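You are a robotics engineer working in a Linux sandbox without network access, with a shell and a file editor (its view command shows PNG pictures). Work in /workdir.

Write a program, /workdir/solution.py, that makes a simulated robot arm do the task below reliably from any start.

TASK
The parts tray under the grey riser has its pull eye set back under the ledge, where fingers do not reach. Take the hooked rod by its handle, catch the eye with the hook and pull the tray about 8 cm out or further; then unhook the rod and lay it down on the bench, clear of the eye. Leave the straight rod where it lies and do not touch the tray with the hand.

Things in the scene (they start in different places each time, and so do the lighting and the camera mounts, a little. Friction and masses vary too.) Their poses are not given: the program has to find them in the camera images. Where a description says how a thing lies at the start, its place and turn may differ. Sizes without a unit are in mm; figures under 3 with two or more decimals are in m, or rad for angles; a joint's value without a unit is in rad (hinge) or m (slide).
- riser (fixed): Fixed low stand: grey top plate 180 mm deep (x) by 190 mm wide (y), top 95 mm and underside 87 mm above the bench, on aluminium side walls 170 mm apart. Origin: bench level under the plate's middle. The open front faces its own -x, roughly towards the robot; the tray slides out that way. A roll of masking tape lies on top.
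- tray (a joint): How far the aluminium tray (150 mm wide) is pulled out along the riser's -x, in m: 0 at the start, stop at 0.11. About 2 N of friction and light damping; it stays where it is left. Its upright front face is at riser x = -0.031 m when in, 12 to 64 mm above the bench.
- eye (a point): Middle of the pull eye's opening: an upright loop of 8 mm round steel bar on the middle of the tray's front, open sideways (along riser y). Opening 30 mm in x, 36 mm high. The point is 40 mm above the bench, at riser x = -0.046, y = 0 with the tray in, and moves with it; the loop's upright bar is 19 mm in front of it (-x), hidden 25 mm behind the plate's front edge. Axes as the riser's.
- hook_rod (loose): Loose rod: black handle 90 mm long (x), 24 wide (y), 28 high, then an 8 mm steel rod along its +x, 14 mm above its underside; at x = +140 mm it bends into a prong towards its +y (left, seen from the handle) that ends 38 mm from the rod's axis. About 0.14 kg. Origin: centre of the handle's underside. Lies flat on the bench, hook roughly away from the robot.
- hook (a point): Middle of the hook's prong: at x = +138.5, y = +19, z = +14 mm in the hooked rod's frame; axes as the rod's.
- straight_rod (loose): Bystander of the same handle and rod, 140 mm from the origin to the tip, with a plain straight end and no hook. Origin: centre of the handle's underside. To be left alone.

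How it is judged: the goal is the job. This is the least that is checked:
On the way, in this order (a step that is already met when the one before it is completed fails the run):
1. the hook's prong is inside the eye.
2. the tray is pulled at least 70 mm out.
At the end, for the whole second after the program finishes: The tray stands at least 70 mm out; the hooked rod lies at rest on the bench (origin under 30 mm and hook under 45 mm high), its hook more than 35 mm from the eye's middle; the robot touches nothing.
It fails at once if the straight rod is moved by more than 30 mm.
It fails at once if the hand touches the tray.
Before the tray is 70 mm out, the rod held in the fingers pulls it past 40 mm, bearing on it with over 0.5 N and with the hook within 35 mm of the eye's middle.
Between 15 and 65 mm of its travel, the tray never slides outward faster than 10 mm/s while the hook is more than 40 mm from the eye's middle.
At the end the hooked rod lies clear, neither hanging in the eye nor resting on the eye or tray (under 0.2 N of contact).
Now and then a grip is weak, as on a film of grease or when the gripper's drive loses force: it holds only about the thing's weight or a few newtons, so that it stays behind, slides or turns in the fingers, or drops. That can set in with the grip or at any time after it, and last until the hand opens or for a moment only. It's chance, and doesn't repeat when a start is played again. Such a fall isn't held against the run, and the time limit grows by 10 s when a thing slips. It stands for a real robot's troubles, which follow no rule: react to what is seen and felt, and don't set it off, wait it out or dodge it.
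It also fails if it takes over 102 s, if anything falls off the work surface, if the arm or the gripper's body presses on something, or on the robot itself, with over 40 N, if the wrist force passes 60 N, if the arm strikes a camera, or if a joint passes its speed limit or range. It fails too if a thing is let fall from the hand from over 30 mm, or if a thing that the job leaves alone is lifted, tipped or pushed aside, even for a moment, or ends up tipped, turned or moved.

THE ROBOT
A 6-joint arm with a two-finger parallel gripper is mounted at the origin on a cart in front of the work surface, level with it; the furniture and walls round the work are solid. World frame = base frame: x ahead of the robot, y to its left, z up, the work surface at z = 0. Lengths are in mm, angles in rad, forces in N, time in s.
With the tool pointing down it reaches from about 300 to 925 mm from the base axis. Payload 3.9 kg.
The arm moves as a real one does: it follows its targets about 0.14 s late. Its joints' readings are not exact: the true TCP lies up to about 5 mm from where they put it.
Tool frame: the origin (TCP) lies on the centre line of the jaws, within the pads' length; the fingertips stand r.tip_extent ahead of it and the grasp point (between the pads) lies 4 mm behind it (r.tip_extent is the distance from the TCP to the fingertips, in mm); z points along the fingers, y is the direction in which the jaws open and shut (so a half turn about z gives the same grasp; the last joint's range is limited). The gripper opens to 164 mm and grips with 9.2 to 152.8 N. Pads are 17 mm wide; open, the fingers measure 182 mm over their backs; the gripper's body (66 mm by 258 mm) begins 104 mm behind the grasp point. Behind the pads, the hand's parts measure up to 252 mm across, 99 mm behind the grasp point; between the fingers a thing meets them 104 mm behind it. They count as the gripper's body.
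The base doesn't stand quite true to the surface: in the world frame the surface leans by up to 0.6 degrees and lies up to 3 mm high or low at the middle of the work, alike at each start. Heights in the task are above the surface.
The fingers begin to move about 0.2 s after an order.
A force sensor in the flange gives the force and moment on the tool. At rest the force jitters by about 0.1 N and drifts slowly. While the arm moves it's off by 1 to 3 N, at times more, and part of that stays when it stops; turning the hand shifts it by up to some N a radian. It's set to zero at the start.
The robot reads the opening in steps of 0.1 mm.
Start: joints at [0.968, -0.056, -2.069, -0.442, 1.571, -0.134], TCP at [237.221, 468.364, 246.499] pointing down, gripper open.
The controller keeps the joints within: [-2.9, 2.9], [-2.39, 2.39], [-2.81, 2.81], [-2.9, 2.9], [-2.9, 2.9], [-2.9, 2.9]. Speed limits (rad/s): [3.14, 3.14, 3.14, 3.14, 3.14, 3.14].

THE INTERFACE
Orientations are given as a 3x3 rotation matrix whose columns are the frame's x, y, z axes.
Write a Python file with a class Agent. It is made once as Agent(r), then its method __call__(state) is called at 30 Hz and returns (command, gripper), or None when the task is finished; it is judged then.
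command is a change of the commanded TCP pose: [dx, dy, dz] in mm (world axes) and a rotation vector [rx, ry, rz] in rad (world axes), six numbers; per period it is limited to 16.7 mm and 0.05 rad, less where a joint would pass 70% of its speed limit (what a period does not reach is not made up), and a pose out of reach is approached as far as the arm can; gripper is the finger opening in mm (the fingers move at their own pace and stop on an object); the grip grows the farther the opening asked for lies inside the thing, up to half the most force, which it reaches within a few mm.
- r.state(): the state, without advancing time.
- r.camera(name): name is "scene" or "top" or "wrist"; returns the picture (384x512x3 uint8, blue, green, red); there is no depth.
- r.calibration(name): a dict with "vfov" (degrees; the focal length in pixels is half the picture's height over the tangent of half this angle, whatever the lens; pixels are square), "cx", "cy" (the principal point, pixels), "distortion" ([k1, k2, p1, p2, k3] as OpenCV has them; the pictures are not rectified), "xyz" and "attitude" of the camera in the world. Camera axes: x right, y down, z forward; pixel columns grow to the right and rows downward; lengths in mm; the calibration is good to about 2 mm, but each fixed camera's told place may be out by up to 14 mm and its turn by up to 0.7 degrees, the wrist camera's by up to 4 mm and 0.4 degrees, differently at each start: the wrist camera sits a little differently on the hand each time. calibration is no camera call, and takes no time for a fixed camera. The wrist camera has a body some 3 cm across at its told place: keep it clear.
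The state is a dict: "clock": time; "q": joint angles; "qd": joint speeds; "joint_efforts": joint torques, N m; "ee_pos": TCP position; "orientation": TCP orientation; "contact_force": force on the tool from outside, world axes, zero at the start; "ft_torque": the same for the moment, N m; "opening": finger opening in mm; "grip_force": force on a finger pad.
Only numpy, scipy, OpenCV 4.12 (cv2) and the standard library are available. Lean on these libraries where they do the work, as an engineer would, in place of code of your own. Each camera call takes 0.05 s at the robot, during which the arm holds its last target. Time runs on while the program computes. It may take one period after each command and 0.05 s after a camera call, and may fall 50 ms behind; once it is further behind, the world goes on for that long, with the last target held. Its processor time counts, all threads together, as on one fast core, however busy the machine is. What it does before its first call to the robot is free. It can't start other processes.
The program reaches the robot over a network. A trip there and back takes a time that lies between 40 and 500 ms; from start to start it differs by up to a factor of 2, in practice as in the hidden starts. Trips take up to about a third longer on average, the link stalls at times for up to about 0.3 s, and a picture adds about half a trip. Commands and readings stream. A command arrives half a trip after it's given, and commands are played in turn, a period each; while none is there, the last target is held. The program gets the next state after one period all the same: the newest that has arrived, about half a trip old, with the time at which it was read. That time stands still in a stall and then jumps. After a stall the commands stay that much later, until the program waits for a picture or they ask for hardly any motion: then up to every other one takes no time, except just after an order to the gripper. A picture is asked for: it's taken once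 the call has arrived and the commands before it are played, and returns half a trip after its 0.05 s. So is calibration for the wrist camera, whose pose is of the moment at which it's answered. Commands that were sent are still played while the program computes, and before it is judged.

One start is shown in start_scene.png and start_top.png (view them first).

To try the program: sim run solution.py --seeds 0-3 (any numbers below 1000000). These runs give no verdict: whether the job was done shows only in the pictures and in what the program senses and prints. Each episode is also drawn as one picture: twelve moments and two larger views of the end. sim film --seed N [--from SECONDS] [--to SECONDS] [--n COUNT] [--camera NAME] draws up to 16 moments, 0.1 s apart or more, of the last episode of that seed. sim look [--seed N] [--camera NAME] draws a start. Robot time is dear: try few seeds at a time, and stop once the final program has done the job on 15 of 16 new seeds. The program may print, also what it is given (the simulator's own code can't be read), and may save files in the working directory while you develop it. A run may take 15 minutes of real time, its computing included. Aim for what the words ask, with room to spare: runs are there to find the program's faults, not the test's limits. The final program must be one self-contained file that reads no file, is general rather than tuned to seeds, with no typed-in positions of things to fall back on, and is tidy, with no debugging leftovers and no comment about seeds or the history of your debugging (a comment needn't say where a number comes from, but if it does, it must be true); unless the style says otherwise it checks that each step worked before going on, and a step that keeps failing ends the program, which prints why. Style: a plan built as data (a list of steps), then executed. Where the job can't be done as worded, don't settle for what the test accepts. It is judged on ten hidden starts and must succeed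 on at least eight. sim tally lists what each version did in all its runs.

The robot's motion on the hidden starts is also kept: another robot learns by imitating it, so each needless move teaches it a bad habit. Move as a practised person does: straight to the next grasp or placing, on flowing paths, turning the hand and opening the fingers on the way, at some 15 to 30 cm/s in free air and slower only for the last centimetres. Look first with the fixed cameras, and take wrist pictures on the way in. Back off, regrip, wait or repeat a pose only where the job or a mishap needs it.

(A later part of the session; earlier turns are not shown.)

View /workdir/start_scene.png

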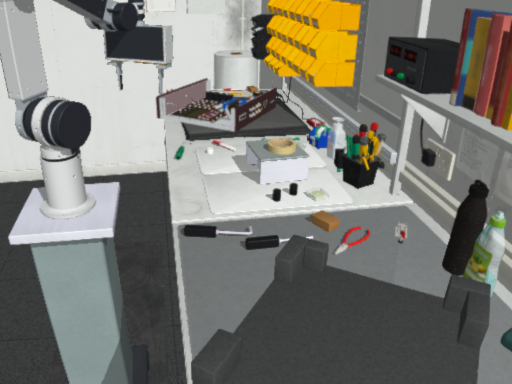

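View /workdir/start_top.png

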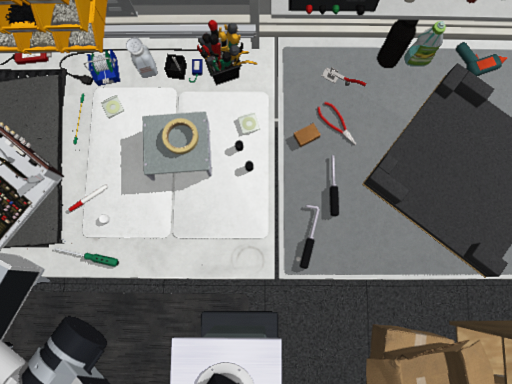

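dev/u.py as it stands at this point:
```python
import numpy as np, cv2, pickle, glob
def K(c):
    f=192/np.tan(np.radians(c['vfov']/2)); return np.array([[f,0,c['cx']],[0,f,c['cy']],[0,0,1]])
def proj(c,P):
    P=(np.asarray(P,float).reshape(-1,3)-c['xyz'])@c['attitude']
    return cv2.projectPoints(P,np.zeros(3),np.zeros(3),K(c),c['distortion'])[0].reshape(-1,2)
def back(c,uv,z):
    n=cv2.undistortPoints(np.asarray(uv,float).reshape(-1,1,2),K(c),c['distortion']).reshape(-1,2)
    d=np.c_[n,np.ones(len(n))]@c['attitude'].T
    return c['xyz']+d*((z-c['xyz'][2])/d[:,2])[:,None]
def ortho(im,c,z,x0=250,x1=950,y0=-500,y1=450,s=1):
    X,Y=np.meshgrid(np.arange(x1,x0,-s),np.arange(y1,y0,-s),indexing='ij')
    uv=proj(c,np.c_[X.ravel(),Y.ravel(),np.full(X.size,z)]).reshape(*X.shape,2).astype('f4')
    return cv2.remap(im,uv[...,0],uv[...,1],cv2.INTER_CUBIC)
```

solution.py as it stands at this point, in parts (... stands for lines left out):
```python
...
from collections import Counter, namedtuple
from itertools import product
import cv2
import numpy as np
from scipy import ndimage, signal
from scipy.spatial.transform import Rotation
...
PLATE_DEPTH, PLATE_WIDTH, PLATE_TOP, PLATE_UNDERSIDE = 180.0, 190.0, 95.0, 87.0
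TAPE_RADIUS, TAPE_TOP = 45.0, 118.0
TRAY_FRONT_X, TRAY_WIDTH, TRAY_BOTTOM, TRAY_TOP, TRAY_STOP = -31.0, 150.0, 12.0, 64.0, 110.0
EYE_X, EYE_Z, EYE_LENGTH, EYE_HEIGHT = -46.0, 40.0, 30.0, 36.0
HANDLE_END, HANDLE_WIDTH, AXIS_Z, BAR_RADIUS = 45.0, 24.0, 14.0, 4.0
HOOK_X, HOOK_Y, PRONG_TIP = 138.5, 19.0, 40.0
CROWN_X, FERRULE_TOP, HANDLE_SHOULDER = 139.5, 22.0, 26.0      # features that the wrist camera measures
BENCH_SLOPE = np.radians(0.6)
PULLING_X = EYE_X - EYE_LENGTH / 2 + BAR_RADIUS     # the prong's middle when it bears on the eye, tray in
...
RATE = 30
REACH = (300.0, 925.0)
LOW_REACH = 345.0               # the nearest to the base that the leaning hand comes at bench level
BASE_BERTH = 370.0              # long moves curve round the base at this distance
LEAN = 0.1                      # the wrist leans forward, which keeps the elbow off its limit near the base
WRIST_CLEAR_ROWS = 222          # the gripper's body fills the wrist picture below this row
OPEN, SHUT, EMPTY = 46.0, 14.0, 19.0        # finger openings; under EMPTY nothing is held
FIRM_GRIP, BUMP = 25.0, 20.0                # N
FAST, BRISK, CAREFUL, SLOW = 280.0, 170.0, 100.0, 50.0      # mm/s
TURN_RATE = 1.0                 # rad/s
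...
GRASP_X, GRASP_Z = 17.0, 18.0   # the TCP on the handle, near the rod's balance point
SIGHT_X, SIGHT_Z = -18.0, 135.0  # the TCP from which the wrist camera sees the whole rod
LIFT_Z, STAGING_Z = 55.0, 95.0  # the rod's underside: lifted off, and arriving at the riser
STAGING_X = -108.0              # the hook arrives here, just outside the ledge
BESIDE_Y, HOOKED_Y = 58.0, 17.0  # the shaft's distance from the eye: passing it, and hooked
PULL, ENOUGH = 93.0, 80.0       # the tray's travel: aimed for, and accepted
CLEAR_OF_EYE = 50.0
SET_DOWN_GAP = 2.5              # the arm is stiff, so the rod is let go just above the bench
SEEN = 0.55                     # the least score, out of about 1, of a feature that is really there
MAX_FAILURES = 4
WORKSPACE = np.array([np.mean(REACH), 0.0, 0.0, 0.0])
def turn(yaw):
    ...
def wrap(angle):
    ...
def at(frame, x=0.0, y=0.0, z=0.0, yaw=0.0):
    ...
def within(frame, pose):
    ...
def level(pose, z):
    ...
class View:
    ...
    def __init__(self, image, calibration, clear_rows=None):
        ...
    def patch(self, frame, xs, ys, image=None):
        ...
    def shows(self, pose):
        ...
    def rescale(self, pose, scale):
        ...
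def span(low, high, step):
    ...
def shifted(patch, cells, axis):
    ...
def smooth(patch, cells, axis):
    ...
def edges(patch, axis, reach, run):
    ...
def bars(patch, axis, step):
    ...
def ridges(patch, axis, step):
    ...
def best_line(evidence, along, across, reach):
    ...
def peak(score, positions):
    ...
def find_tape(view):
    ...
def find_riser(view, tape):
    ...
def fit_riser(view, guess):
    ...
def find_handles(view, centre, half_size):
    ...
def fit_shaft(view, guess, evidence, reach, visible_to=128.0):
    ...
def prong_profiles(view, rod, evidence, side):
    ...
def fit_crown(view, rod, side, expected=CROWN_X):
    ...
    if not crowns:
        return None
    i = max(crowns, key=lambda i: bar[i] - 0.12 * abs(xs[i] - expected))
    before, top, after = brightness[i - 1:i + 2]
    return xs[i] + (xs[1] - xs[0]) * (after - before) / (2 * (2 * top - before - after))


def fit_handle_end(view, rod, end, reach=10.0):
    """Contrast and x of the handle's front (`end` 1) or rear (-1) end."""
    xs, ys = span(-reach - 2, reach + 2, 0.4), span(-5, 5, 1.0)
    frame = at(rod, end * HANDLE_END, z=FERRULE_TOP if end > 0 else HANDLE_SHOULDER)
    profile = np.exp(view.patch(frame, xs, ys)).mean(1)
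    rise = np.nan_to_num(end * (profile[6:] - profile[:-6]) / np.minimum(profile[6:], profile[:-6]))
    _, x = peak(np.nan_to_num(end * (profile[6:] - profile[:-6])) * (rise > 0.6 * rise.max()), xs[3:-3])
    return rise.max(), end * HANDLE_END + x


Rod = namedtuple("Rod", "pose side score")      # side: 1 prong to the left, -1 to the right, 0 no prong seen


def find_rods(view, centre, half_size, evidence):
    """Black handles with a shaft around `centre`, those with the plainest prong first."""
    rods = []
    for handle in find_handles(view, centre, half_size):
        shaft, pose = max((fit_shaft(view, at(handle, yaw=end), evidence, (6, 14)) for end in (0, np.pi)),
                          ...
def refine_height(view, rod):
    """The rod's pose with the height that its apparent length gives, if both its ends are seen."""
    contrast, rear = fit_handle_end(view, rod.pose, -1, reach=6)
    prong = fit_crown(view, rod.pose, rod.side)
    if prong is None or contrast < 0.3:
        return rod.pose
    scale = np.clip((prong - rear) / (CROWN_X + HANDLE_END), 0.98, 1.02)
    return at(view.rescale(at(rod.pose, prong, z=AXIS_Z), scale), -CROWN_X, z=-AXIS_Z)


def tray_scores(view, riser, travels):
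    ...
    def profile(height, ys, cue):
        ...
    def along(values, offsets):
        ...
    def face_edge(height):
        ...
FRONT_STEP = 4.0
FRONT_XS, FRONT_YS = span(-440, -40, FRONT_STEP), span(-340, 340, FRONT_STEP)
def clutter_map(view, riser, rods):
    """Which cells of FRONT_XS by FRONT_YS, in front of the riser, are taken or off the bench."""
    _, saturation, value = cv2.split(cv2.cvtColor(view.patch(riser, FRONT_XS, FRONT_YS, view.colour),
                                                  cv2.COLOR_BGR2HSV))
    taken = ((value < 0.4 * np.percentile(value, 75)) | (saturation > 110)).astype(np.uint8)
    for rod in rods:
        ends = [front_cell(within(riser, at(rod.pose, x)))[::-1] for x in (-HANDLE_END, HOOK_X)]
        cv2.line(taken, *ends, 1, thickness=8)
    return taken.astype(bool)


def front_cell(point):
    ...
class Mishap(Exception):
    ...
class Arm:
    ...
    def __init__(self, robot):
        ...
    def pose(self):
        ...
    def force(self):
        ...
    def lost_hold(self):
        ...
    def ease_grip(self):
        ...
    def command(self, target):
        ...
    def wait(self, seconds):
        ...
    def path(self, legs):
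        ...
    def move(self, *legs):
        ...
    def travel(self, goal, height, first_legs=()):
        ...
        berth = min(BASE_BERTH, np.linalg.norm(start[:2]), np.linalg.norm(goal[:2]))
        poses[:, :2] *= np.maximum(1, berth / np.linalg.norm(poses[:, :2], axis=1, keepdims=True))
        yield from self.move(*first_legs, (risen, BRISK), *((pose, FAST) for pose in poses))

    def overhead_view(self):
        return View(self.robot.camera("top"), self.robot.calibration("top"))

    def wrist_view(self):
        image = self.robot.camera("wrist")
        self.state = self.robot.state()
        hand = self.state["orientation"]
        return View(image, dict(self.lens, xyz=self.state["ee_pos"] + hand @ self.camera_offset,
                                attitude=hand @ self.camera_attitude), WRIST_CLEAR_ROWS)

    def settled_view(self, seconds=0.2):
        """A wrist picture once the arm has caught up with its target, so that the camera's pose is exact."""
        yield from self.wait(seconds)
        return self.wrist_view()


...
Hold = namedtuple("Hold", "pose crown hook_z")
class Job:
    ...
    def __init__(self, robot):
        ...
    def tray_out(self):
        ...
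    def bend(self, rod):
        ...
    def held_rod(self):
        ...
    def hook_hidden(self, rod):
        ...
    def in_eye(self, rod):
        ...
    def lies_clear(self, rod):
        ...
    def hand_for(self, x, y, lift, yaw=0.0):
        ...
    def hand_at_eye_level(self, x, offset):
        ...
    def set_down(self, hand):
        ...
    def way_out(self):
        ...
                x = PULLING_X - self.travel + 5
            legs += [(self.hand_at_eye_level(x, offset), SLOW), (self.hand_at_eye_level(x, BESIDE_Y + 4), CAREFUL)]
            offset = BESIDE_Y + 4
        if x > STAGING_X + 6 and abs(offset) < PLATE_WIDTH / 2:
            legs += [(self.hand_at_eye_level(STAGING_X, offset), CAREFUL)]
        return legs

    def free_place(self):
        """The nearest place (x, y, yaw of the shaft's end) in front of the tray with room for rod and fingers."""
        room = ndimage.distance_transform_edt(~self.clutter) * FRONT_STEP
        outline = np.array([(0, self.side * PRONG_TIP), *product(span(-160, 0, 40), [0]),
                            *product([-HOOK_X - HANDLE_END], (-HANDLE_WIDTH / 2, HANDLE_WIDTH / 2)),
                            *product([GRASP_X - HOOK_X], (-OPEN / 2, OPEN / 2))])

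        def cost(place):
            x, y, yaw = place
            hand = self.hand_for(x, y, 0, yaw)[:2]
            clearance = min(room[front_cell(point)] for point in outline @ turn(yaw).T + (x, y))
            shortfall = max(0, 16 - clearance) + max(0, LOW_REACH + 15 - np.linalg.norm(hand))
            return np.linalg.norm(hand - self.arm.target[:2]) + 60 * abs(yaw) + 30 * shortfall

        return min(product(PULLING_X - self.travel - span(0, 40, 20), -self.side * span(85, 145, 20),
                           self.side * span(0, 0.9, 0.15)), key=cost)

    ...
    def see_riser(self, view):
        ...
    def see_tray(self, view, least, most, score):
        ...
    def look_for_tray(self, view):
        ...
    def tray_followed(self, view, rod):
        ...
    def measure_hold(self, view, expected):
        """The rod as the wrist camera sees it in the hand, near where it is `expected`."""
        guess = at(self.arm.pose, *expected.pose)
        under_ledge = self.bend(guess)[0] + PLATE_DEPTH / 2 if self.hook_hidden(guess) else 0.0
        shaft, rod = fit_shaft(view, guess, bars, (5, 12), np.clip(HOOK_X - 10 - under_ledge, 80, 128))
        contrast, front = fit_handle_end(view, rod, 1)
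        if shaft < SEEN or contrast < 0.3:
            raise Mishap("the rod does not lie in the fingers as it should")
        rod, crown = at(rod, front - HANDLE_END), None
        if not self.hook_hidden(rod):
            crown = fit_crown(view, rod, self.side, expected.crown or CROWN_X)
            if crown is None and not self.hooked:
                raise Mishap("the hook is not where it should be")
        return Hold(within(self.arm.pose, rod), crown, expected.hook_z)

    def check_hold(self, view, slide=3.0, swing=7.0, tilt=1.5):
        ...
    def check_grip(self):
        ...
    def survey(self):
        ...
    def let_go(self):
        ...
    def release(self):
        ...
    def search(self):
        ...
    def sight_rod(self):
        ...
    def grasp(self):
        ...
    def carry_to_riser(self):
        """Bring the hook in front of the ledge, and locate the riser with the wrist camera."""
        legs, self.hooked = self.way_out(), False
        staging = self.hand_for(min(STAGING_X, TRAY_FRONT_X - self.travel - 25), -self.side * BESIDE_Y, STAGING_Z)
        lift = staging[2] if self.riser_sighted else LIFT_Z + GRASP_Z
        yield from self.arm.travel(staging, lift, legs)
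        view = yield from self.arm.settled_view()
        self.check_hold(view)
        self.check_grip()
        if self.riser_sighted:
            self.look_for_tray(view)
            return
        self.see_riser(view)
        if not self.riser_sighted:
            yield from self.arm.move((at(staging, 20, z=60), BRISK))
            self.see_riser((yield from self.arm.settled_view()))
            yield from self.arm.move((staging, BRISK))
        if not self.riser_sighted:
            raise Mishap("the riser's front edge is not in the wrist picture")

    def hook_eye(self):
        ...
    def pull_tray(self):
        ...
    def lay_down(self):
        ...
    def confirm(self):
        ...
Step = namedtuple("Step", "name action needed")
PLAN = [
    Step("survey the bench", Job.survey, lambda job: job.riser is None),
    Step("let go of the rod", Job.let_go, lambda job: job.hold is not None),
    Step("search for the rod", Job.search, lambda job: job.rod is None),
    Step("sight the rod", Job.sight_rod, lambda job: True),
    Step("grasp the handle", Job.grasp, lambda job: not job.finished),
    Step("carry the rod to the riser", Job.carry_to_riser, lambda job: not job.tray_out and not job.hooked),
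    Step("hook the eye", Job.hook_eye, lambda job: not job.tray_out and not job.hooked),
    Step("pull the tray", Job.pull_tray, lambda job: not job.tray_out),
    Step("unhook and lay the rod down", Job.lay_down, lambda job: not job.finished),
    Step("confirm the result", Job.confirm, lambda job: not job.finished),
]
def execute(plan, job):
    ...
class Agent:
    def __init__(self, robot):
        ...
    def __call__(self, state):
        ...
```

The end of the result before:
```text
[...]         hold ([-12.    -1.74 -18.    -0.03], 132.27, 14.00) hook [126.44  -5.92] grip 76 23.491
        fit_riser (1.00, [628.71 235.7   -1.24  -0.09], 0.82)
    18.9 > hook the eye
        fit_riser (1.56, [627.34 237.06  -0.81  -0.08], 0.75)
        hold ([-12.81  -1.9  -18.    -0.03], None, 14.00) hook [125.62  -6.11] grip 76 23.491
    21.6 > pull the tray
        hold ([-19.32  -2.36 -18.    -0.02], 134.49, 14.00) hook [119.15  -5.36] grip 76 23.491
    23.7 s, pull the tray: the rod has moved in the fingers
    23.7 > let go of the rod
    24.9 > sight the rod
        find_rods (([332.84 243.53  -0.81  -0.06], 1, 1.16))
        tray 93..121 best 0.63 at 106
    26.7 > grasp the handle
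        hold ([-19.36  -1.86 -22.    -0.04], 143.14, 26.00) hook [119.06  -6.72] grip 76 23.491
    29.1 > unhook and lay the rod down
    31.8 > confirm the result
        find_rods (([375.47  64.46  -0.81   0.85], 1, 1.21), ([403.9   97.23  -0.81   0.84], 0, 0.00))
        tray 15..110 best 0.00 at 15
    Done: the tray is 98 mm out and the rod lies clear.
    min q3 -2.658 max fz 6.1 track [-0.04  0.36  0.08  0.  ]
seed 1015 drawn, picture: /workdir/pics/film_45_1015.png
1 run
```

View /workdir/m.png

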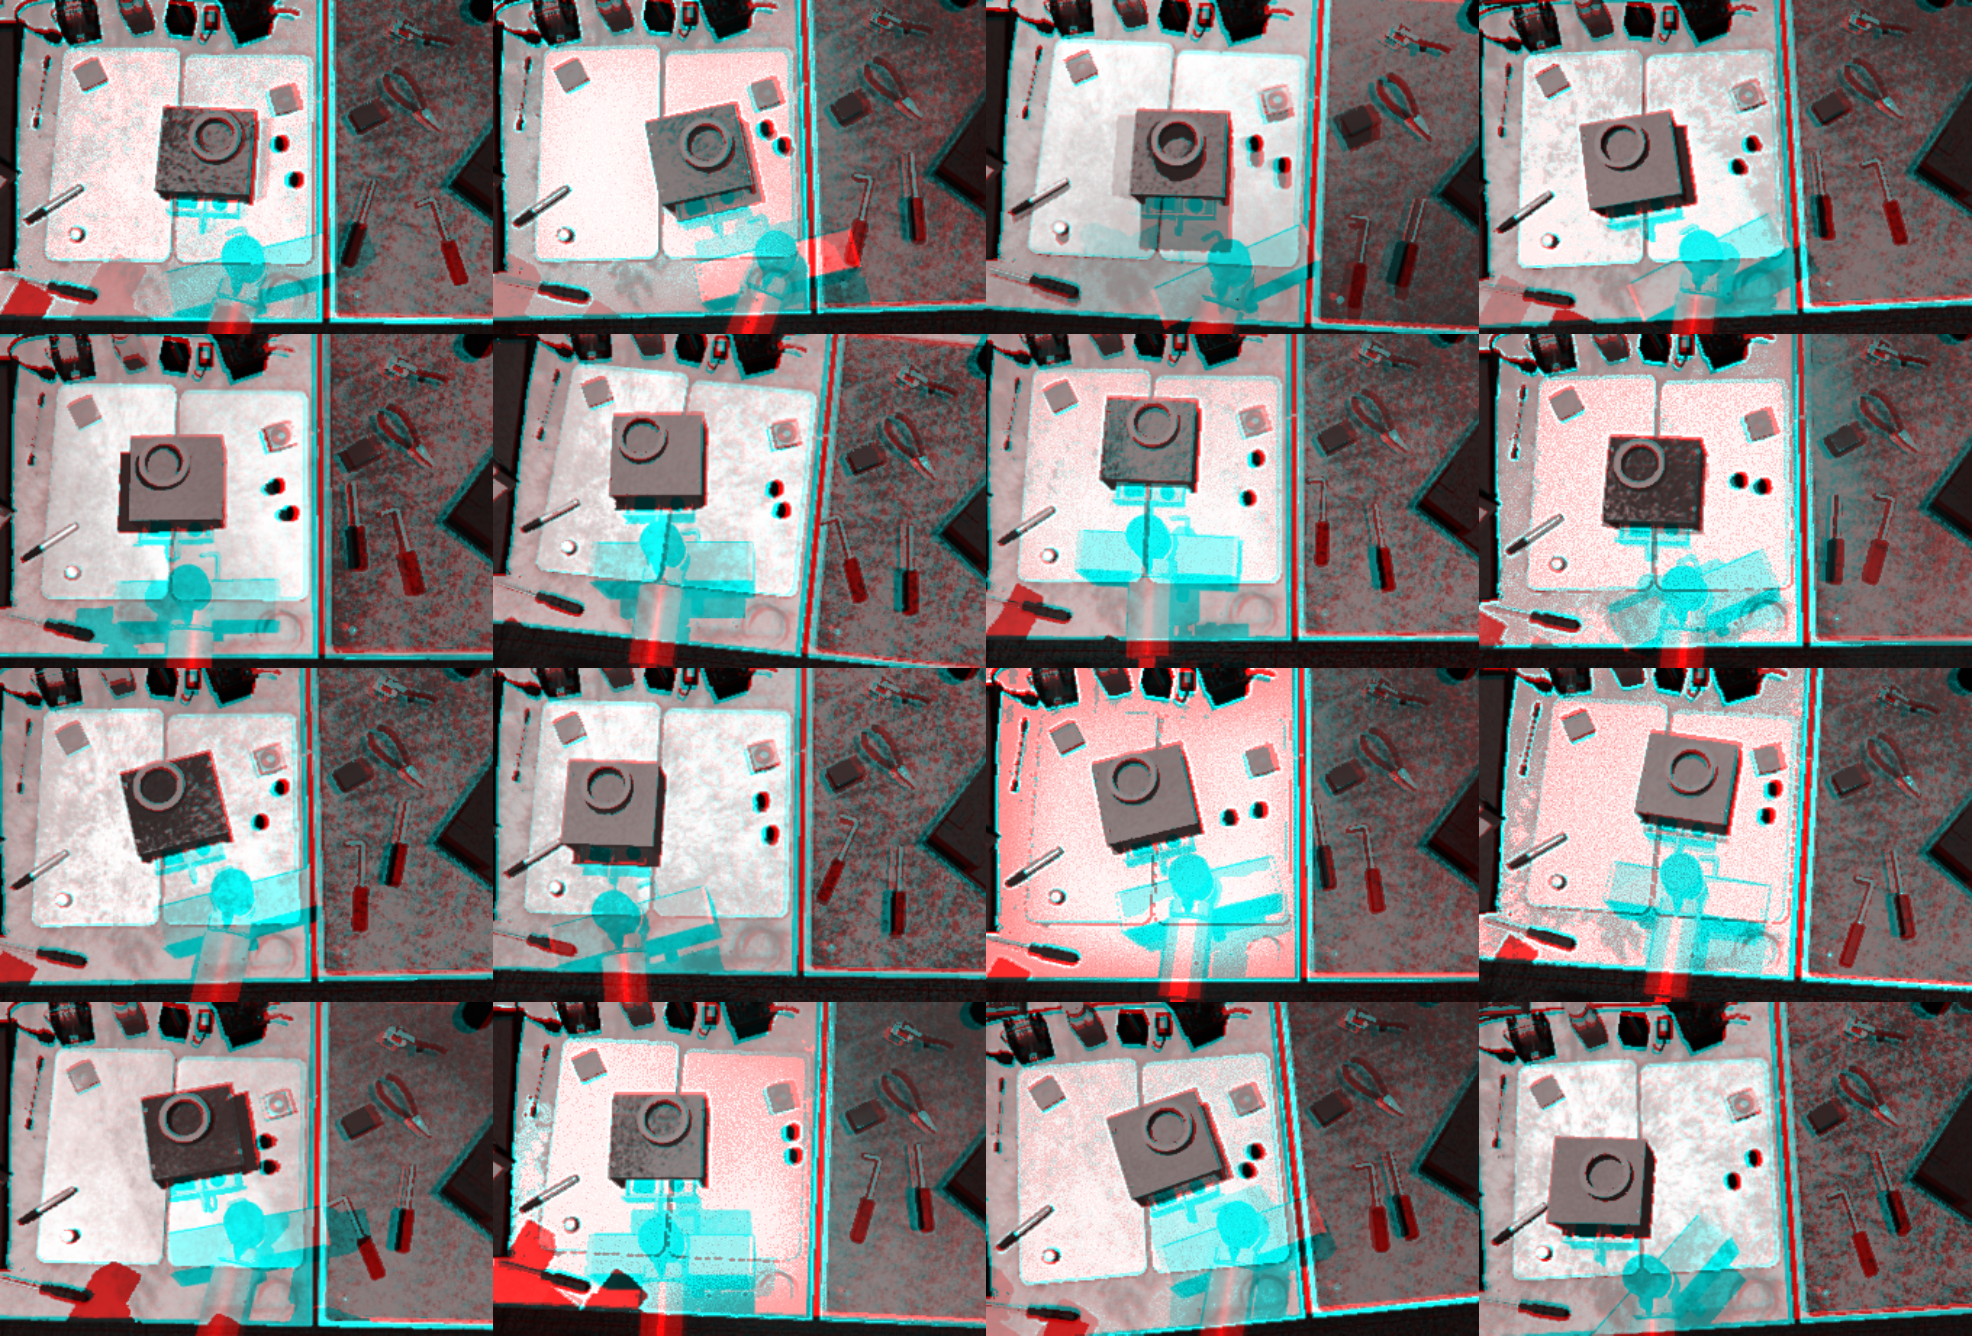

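```bash
cd /workdir; mv d/* dev/d/; cat > dev/t3.py <<'E'
import sys; sys.path.insert(0,'.')
from solution import *
import pickle,glob
np.set_printoptions(precision=1,suppress=True,linewidth=220)
F=sorted(glob.glob('dev/d/c*.pkl')); D=pickle.load(open(F[-1],'rb')); o=[]
for v in D['views']:
    if v['step'][:4] in('gras','carr','hook','pull'):
        V=View(v['im'],v['cal'],222); rod=at(v['pose'],-19,-1,-18,-.03)
        o.append(V.patch(at(rod,z=22),span(25,75,.15),span(-18,18,.15),V.colour)[::-1,::-1])
        print(v['step'][:4],(np.exp(V.patch(at(rod,z=22),span(36,58,1),span(-5,5,1))).mean(1)-20).round().astype(int))
cv2.imwrite('m.png',(255*(np.hstack(o)/255)**.6).astype('u1'))
E
python3 dev/t3.py
```

View /workdir/m.png

```text
gras [ 44  44  45  45  46  46  46  47  49  62  89  97  98 108 120 122 138 141 141 150 155 156 157]
carr [ 51  51  52  53  54  55  55  56  60  80  97 100 101 102 100 102 120 139 144 145 146 146 147]
gras [ 55  56  57  58  59  59  61  62  67  89 102 103 104 105 109 132 144 147 153 163 171 172 172]
carr [ 52  52  53  54  54  55  55  56  62  86  99 101 102 103 100 103 122 141 146 147 148 148 148]
hook [ 59  60  61  61  62  63  64  65  71  92 104 106 107 108 108 128 144 148 150 151 153 160 168]
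pull [ 54  55  55  56  57  58  59  60  65  88 100 103 103 104 104 119 138 144 146 148 148 150 161]
gras [ 53  54  55  56  56  58  59  59  60  64  82  99 102 104 112 115 120 142 146 146 148 154 165]
```

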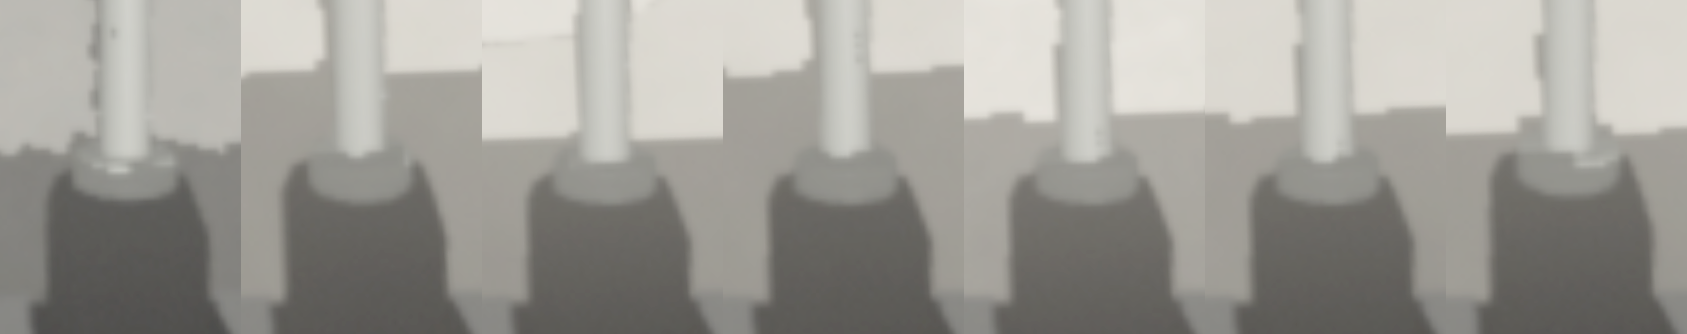

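```bash
cd /workdir; cp solution.py dev/old.py; python3 - <<'E'
s=open('solution.py').read()
def rep(a,b):
    global s
    assert s.count(a)==1,(s.count(a),a); s=s.replace(a,b)
a=s.index("def fit_handle_end"); b=s.index("Rod = namedtuple")
s=s[:a]+'''def fit_handle_end(view, rod, end, reach=10.0):
    """Contrast and x of the handle's front (`end` 1) or rear (-1) end; of two like edges, the nearer to `rod`."""
    xs, ys = span(-reach - 2, reach + 2, 0.4), span(-5, 5, 1.0)
    frame = at(rod, end * HANDLE_END, z=FERRULE_TOP if end > 0 else HANDLE_SHOULDER)
    profile = np.exp(view.patch(frame, xs, ys)).mean(1)
    xs, contrast = xs[3:-3], np.nan_to_num(end * np.log(profile[6:] / profile[:-6]))
    i = np.argmax(contrast - 0.03 * np.abs(xs))
    edge = np.abs(xs - xs[i]) < 2
    return contrast[edge].max(), end * HANDLE_END + peak(np.nan_to_num(end * (profile[6:] - profile[:-6]))[edge],
                                                         xs[edge])[1]


'''+s[b:]
rep('''    return contrast[edge].max(), end * HANDLE_END + peak(np.nan_to_num(end * (profile[6:] - profile[:-6]))[edge],
                                                         xs[edge])[1]
''','''    rise = np.nan_to_num(end * (profile[6:] - profile[:-6]))
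    return contrast[edge].max(), end * HANDLE_END + peak(rise[edge], xs[edge])[1]
''')
rep('''        contrast, front = fit_handle_end(view, rod, 1)
        if shaft < SEEN or contrast < 0.3:
''','''        if expected.crown is None and not self.hooked:
            rod = at(rod, (fit_crown(view, rod, self.side) or CROWN_X) - CROWN_X)
        contrast, front = fit_handle_end(view, rod, 1)
        if shaft < SEEN or contrast < 0.2:
''')
rep("prong is None or contrast < 0.3","prong is None or contrast < 0.25")
open('solution.py','w').write(s)
E
cat > dev/t4.py <<'E'
import sys; sys.path[:0]=['.','dev']
import solution as N, old as O, numpy as np, pickle, glob, types
np.set_printoptions(precision=1,suppress=True,linewidth=220)
for f in sorted(glob.glob('dev/d/[abcf]*.pkl')):
    W=[v for v in pickle.load(open(f,'rb'))['views'] if v['kind']=='wrist_view']; out=[]; C=[]; hold=None; dz=[]
    for v in W:
        V=N.View(v['im'],v['cal'],222); j=N.Job.__new__(N.Job); j.arm=types.SimpleNamespace(pose=v['pose']); j.riser=v['riser']; j.side=1
        k=v['step'][:4]; j.hooked=k in('hook','pull') or (k=='gras' and v['travel']>0)
        if k in('sigh','conf'):
            a,b=[M.find_rods(V,v['rod'],220,M.bars)[0] for M in (N,O)]
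            dz.append(N.within(a.pose,b.pose)[0])
            if v is W[0]: dz.append(N.refine_height(V,a)[2]-O.refine_height(V,b)[2])
            continue
        if k=='gras': hold=N.Hold(N.within(v['pose'],v['rod']),None,14); out.append('|')
        try:
            hold=j.measure_hold(V,hold); out.append(f'{hold.pose[0]:.1f}/{hold.crown or 0:.1f}'); C.append(N.fit_handle_end(V,N.at(v['pose'],*hold.pose),1)[0])
        except N.Mishap as e: out.append('X')
    print(f[-12:-4],' '.join(out),f'c={min(C):.2f}',np.array(dz))
E
python3 dev/t4.py
```

```text
3629.046 | -16.5/140.7 -16.5/141.0 -16.5/0.0 -16.5/141.3 c=0.91 [0. 0. 0.]
3629.734 | -17.1/141.0 -16.9/140.7 -17.0/0.0 -16.9/140.9 c=1.19 [0.  0.4 0. ]
3881.493 | -16.8/140.3 -16.8/140.3 -16.8/0.0 -16.8/140.2 c=1.19 [-0.  -0.  -0.1]
3882.895 | -18.0/140.9 -18.0/142.8 | -17.8/140.3 -17.7/140.2 -17.7/0.0 -17.7/140.4 c=1.15 [-0.  -0.   0.  -0.1]
3884.315 | -16.1/140.1 -16.1/140.2 -16.1/0.0 -16.1/140.5 | -17.4/137.6 c=1.44 [-0.1  0.  -0.2 -0. ]
3888.816 | -16.8/141.1 -16.8/141.0 -16.8/0.0 -16.8/141.1 | -19.8/141.4 | -18.7/139.8 -18.5/141.9 c=1.06 [-0.1  0.1 -0.1 -0.   0. ]
5025.461 | -19.2/139.9 -19.2/139.9 -19.2/0.0 -19.2/140.0 c=1.19 [-0.1 -0.  -0. ]
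5050.200 | -20.3/141.7 -20.3/142.0 -20.3/0.0 -20.3/141.8 c=1.14 [0. 0. 0.]
5075.327 | -18.7/140.2 -18.8/140.2 -18.7/0.0 -18.8/139.7 c=0.59 [0. 0. 0.]
5106.893 | -19.8/139.7 -20.1/140.1 -20.1/0.0 -20.1/140.1 c=1.10 [-0.1 -0.1 -0.1]
5132.535 | -19.7/142.5 -19.5/142.0 -19.5/0.0 -19.4/142.0 c=1.24 [-0.1  0.   0. ]
5161.086 | -19.6/140.5 | -19.1/140.6 -19.0/140.4 -19.1/0.0 -19.0/140.4 c=0.79 [0. 0. 0. 0.]
5448.361 | -18.9/139.5 -19.3/141.6 | -19.5/140.3 -19.5/140.0 -19.5/0.0 -19.5/139.9 | -19.6/143.4 c=0.35 [0. 0. 0. 0. 0.]
4355.209 | -19.8/139.9 | -21.2/141.5 -21.2/141.5 -21.2/0.0 -21.2/141.4 c=0.74 [0. 0. 0. 0.]
4391.059 | -20.0/139.8 -19.9/140.5 -19.9/0.0 X | -20.1/143.2 -20.1/143.2 c=0.36 [0. 0. 0. 0. 0.]
4429.810 | -19.1/140.5 -19.2/140.0 | -17.3/140.5 -17.4/140.5 -17.4/0.0 -17.4/140.5 c=0.72 [0.  0.1 0.  0. ]
4475.571 | -18.4/139.8 -18.4/139.9 -18.4/0.0 -18.3/139.9 | -19.4/143.1 c=0.76 [0. 0. 0. 0.]
4514.874 | -19.1/139.4 | -19.3/139.2 -19.6/139.6 -19.6/0.0 -19.2/139.3 c=1.16 [ 0.   0.  -0.  -0.1]
4615.440 | -19.5/140.2 -19.5/140.2 -19.5/0.0 X | -21.8/0.0 -21.8/143.2 c=1.11 [-0.1  0.1  0.   0. ]
4618.903 | -19.2/140.1 -19.2/140.0 -19.2/0.0 X | -21.1/0.0 | -19.6/0.0 -19.6/143.0 c=0.98 [-0.   0.   2.4  0.   0. ]
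```

```bash
cd /workdir; rm -rf d dev.py; awk 'length>120' solution.py; sim run solution.py --seeds 2000-2007 | grep -vE "drawn|printed" | sed 's/peaks.*limit)://'
```

```text
seed 2000: ran (20.45 s, 0.45 s of it while the program computed)
   {'wrist_N': 4.54, 'joint_speed': 0.37}
    Done: the tray is 89 mm out and the rod lies clear.
seed 2001: ran (26.63 s, 0.48 s of it while the program computed)
   {'wrist_N': 12.07, 'joint_speed': 0.38}
    8.7 s, carry the rod to the riser: the rod has moved in the fingers
    Done: the tray is 90 mm out and the rod lies clear.
seed 2002: ran (24.5 s, 0.52 s of it while the program computed)
   {'wrist_N': 4.38, 'joint_speed': 0.36}
    7.7 s, grasp the handle: the grip is weak
    Done: the tray is 98 mm out and the rod lies clear.
seed 2003: ran (23.72 s, 0.59 s of it while the program computed)
   {'wrist_N': 4.05, 'joint_speed': 0.32}
    7.5 s, grasp the handle: the grip is weak
    Done: the tray is 89 mm out and the rod lies clear.
seed 2004: ran (25.64 s, 0.52 s of it while the program computed)
   {'wrist_N': 4.83, 'joint_speed': 0.34}
    7.9 s, grasp the handle: the grip is weak
    Done: the tray is 92 mm out and the rod lies clear.
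seed 2005: ran (18.65 s, 0.28 s of it while the program computed)
   {'wrist_N': 4.49, 'joint_speed': 0.27}
    Done: the tray is 90 mm out and the rod lies clear.
seed 2006: ran (19.37 s, 0.22 s of it while the program computed)
   {'wrist_N': 4.63, 'joint_speed': 0.38}
    Done: the tray is 92 mm out and the rod lies clear.
seed 2007: ran (19.43 s, 0.41 s of it while the program computed)
   {'wrist_N': 4.76, 'joint_speed': 0.37}
    Done: the tray is 91 mm out and the rod lies clear.
8 run
```

```bash
cd /workdir; sim film --seed 2001 --from 6.0 --to 9.0 --n 4 --camera wrist; cp $(ls -t pics/part_*2001.png | head -1) dev/s2001.png; sim run solution.py --seeds 2008-2015 | grep -vE "drawn|printed" | sed 's/peaks.*limit)://'; sim tally | tail -3; python3 -c "
import cv2,numpy as np,glob
I=[cv2.imread(glob.glob(f'pics/film_*_{s}.png')[0])[675:] for s in range(2000,2016)]
I=[np.hstack([i[:270,130:430],i[90:360,720:1060]]) for i in I]
I=[cv2.resize(i,None,fx=.78,fy=.78,interpolation=cv2.INTER_AREA) for i in I]
cv2.imwrite('m.png',np.vstack([np.hstack(I[k:k+4]) for k in range(0,16,4)]))
a=cv2.imread('dev/s2001.png'); cv2.imwrite('dev/s2001.png',cv2.resize(a,None,fx=1.6,fy=1.6,interpolation=cv2.INTER_CUBIC))"
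```

View /workdir/m.png

View /workdir/dev/s2001.png

```text
picture: /workdir/pics/part_2_2001.png
seed 2008: ran (18.83 s, 0.18 s of it while the program computed)
   {'wrist_N': 4.65, 'joint_speed': 0.4}
    Done: the tray is 90 mm out and the rod lies clear.
seed 2009: ran (25.62 s, 0.53 s of it while the program computed)
   {'wrist_N': 5.67, 'joint_speed': 0.41}
    8.0 s, grasp the handle: the grip is weak
    Done: the tray is 92 mm out and the rod lies clear.
seed 2010: ran (21.15 s, 0.15 s of it while the program computed)
   {'wrist_N': 4.89, 'joint_speed': 0.42}
    Done: the tray is 91 mm out and the rod lies clear.
seed 2011: ran (20.6 s, 0.4 s of it while the program computed)
   {'wrist_N': 5.46, 'joint_speed': 0.34}
    Done: the tray is 92 mm out and the rod lies clear.
seed 2012: ran (20.1 s, 0.41 s of it while the program computed)
   {'wrist_N': 4.28, 'joint_speed': 0.38}
    Done: the tray is 90 mm out and the rod lies clear.
seed 2013: ran (20.45 s, 0.38 s of it while the program computed)
   {'wrist_N': 5.44, 'joint_speed': 0.39}
    Done: the tray is 98 mm out and the rod lies clear.
seed 2014: ran (21.25 s, 0.42 s of it while the program computed)
   {'wrist_N': 8.79, 'joint_speed': 0.28}
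    Done: the tray is 89 mm out and the rod lies clear.
seed 2015: ran (18.97 s, 0.42 s of it while the program computed)
   {'wrist_N': 4.8, 'joint_speed': 0.3}
    Done: the tray is 89 mm out and the rod lies clear.
8 run
version 13, solution.py: 16 runs, on seeds 1000-1015; peak wrist force 9 N, highest fall 2 mm, largest shift of a thing to be left alone 93 mm
version 14, dev.py: 1 runs, on seeds 1015; peak wrist force 6 N, highest fall 0 mm, largest shift of a thing to be left alone 99 mm
version 15, solution.py as it stands: 16 runs, on seeds 2000-2015; peak wrist force 12 N, highest fall 2 mm, largest shift of a thing to be left alone 93 mm
```

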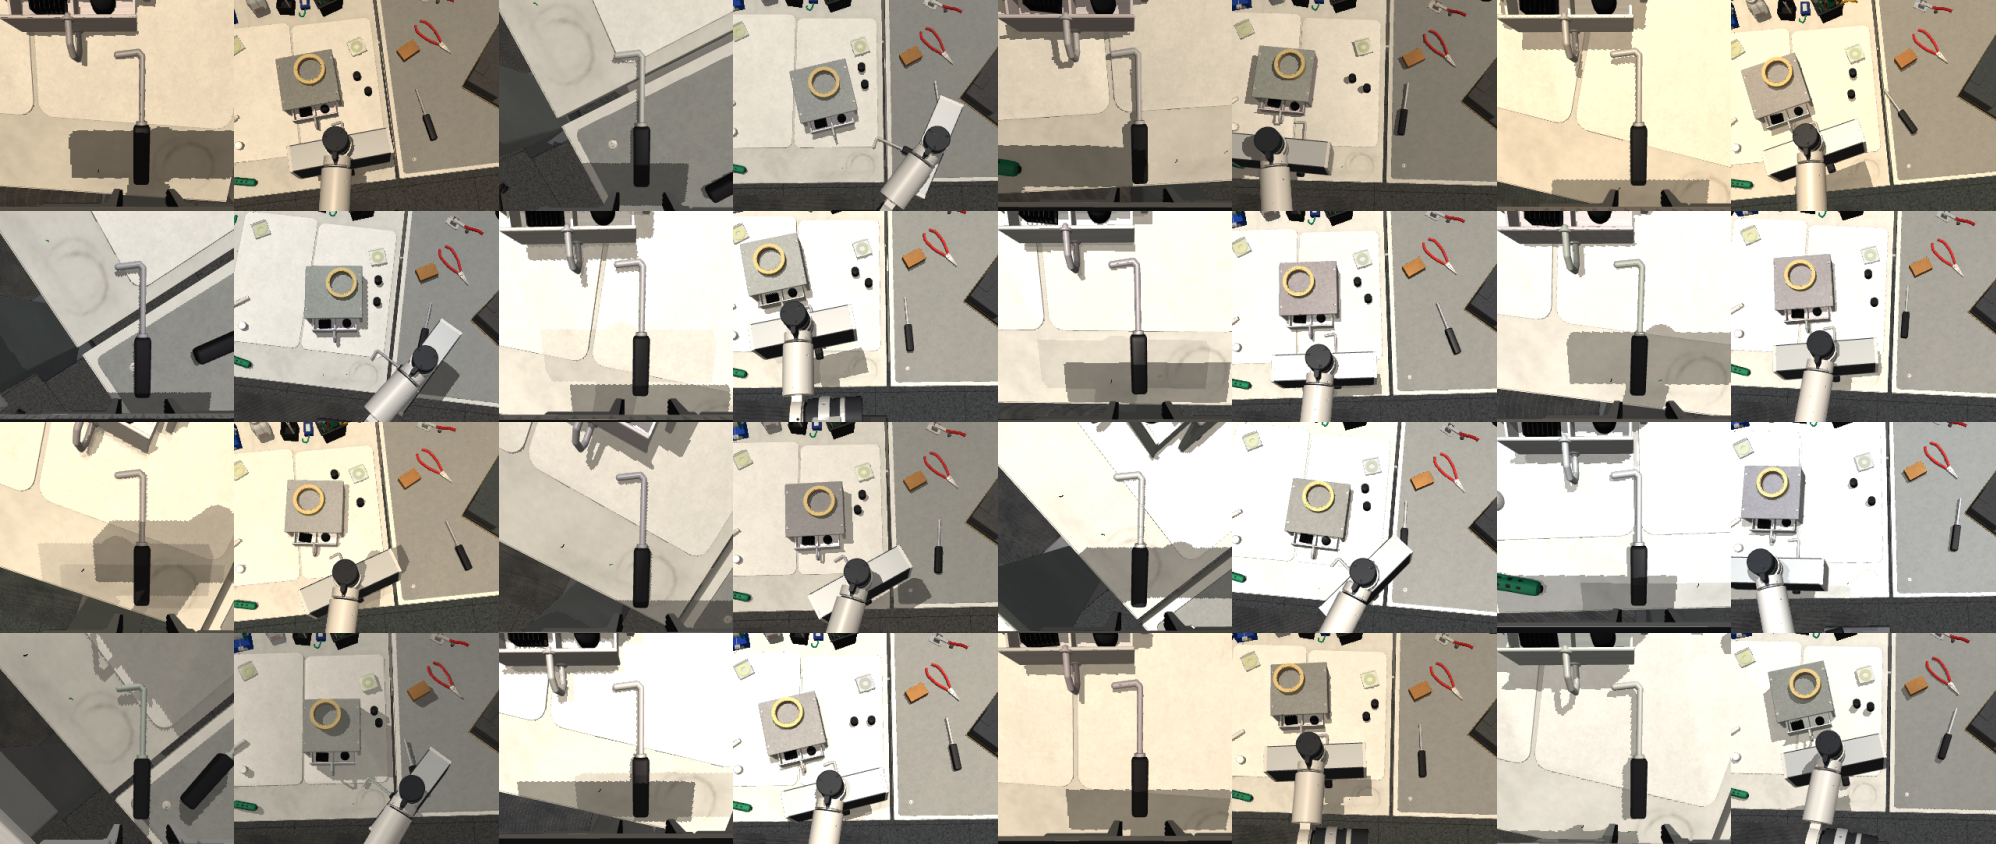

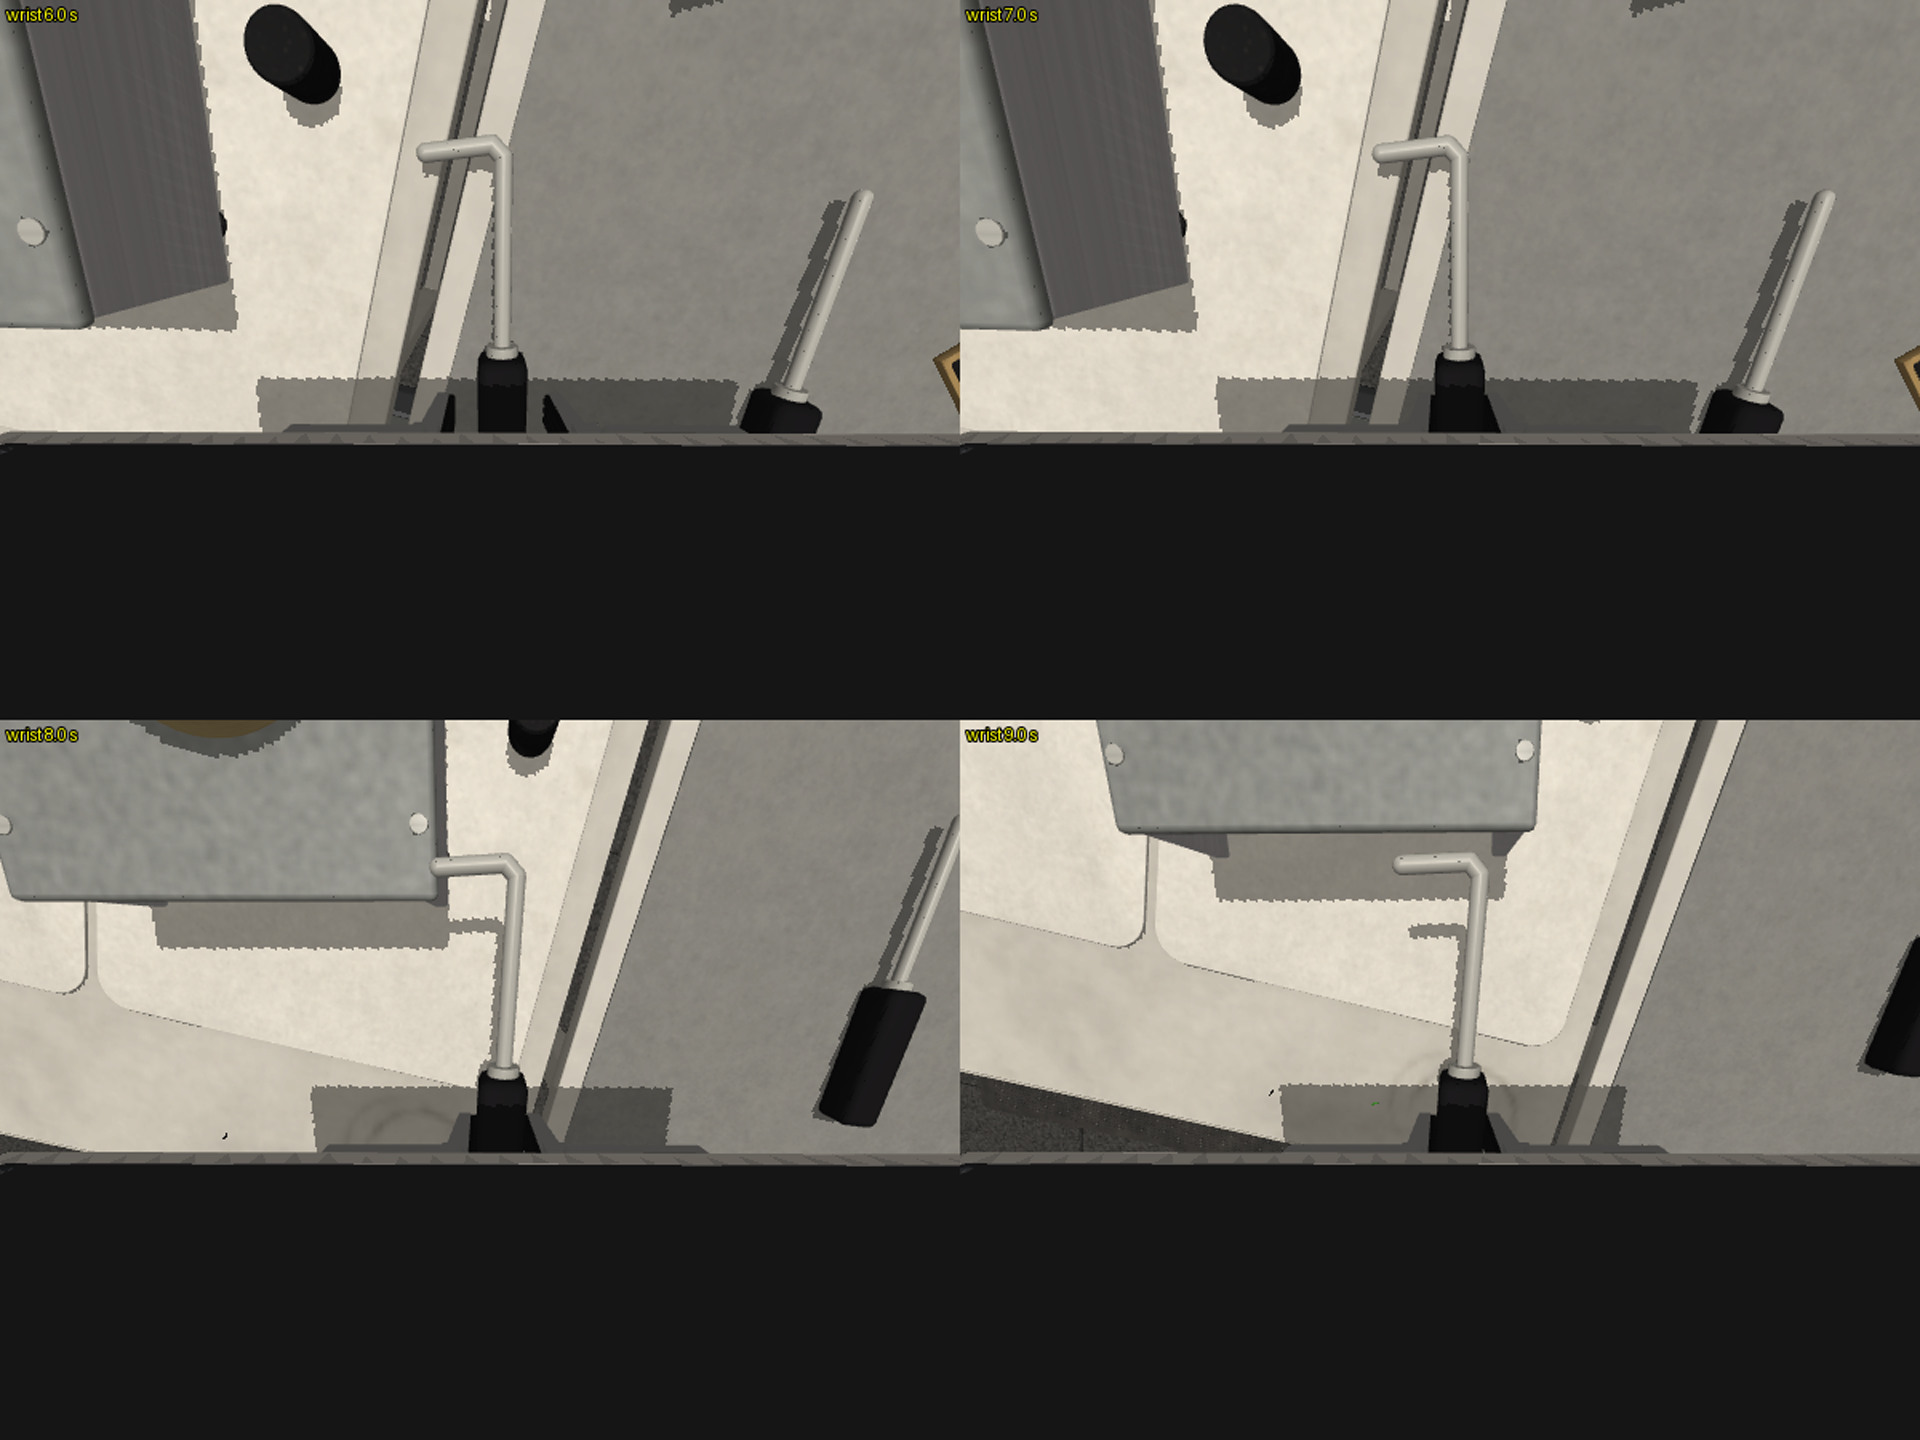

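```bash
cd /workdir; cp solution.py dev/old.py; python3 - <<'E'
s=open('solution.py').read()
def rep(a,b):
    global s
    assert s.count(a)==1,(s.count(a),a); s=s.replace(a,b)
rep('''    taken = ((value < 0.4 * np.percentile(value, 75)) | (saturation > 110)).astype(np.uint8)
''','''    dark = ndimage.binary_opening(value < 0.4 * np.percentile(value, 75), np.ones((4, 4)))      # not the seams
    taken = (dark | (saturation > 110)).astype(np.uint8)
''')
rep("thickness=8","thickness=12")
rep('''        legs, self.hooked = self.way_out(), False
        staging = self.hand_for(min(STAGING_X, TRAY_FRONT_X - self.travel - 25), -self.side * BESIDE_Y, STAGING_Z)
        lift = staging[2] if self.riser_sighted else LIFT_Z + GRASP_Z
        yield from self.arm.travel(staging, lift, legs)
''','''        legs, self.hooked = self.way_out(), False
        staging = self.hand_for(min(STAGING_X, TRAY_FRONT_X - self.travel - 25), -self.side * BESIDE_Y, STAGING_Z)
        lift = staging[2] if self.riser_sighted else LIFT_Z + GRASP_Z
        yield from self.arm.travel(staging, lift, legs or self.way_round(lift))
''')
rep('''    def free_place(self):''','''    def way_round(self, lift):
        """Legs that raise the hand to `lift` and take the hook round the riser's corner, if that is in the way."""
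        x, y, _, _ = self.bend(self.held_rod())
        if x < STAGING_X - 15:
            return []
        berth = PLATE_WIDTH / 2 + PRONG_TIP + 30
        corner = self.hand_for(STAGING_X - 10, np.clip(y, -berth, berth), STAGING_Z)
        return [(level(self.arm.target, lift), BRISK), (corner, FAST)]

    def free_place(self):''')
open('solution.py','w').write(s)
E
cat > dev/t5.py <<'E'
import sys; sys.path[:0]=['.','dev']
import solution as N, old as O, numpy as np, pickle, glob, cv2
cal=pickle.load(open(sorted(glob.glob('dev/d/p*'))[0],'rb'))['top'][1]
def job(M,riser,rod):
    j=M.Job.__new__(M.Job); a=j.arm=M.Arm.__new__(M.Arm); a.lean=.1; a.opening=14; a.holding=False; a.state={'contact_force':np.zeros(3)}
    j.riser,j.rod,j.side,j.travel,j.hooked,j.riser_sighted=riser,rod,1,0.,False,False
    a.target=M.at(rod,17,z=18); j.hold=M.Hold(np.array([-17,0,-18,0.]),140,14); return j
rng=np.random.default_rng(0); R={O:[],N:[]}; pts=[(x,0) for x in range(60,141,20)]+[(139,20),(137,40)]
for _ in range(300):
    ri=np.array([rng.uniform(615,770),rng.uniform(50,260),0,rng.uniform(-.27,.27)]); rod=np.array([rng.uniform(400,580),rng.uniform(-440,-185),0,rng.uniform(-.45,.45)])
    for M in R:
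        j=job(M,ri,rod); d=1e9
        def dist():
            P=np.array([M.within(ri,M.at(j.held_rod(),x,y,14))[:3] for x,y in pts]); return np.linalg.norm(np.maximum(np.c_[abs(P[:,0])-90,abs(P[:,1])-95,P[:,2]-95],0),axis=1).min()-4
        if dist()<30: continue
        try:
            for k,c in enumerate(j.carry_to_riser()):
                if k%2==0: d=min(d,dist())
        except AttributeError: pass
        R[M].append(d)
for M in R: print(M.__name__,len(R[M]),np.percentile(R[M],[0,2,10,50]).round(1))
o=[]
for f in open('dev/looks.txt').read().split():
    im=cv2.imread(f); v=N.View(im,cal); _,r=N.find_riser(v,N.find_tape(v)[1])
    if r[0]>665: continue
    rods=N.find_rods(v,N.WORKSPACE,550,N.ridges); j=job(N,r,rods[0].pose); j.travel=91; j.clutter=N.clutter_map(v,r,rods); j.arm.target=j.hand_at_eye_level(-150,17)
    x,y,w=j.free_place(); rod=N.at(N.at(r,x,y,0,w),-138.5)
    import u; cv2.polylines(im,[u.proj(cal,[N.at(rod,a,b,14)[:3] for a,b in((-45,0),(140,0),(137,38))]).round().astype('i4')],False,(0,0,255),2); o.append(im[110:300,120:380])
o+=[o[0]*0]*(-len(o)%7); cv2.imwrite('m.png',np.vstack([np.hstack(o[k:k+7]) for k in range(0,len(o),7)]))
E
python3 dev/t5.py
```

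View /workdir/m.png

```text
old 300 [-4.  -1.1  1.8 11. ]
solution 300 [12.8 17.1 17.6 17.6]
```

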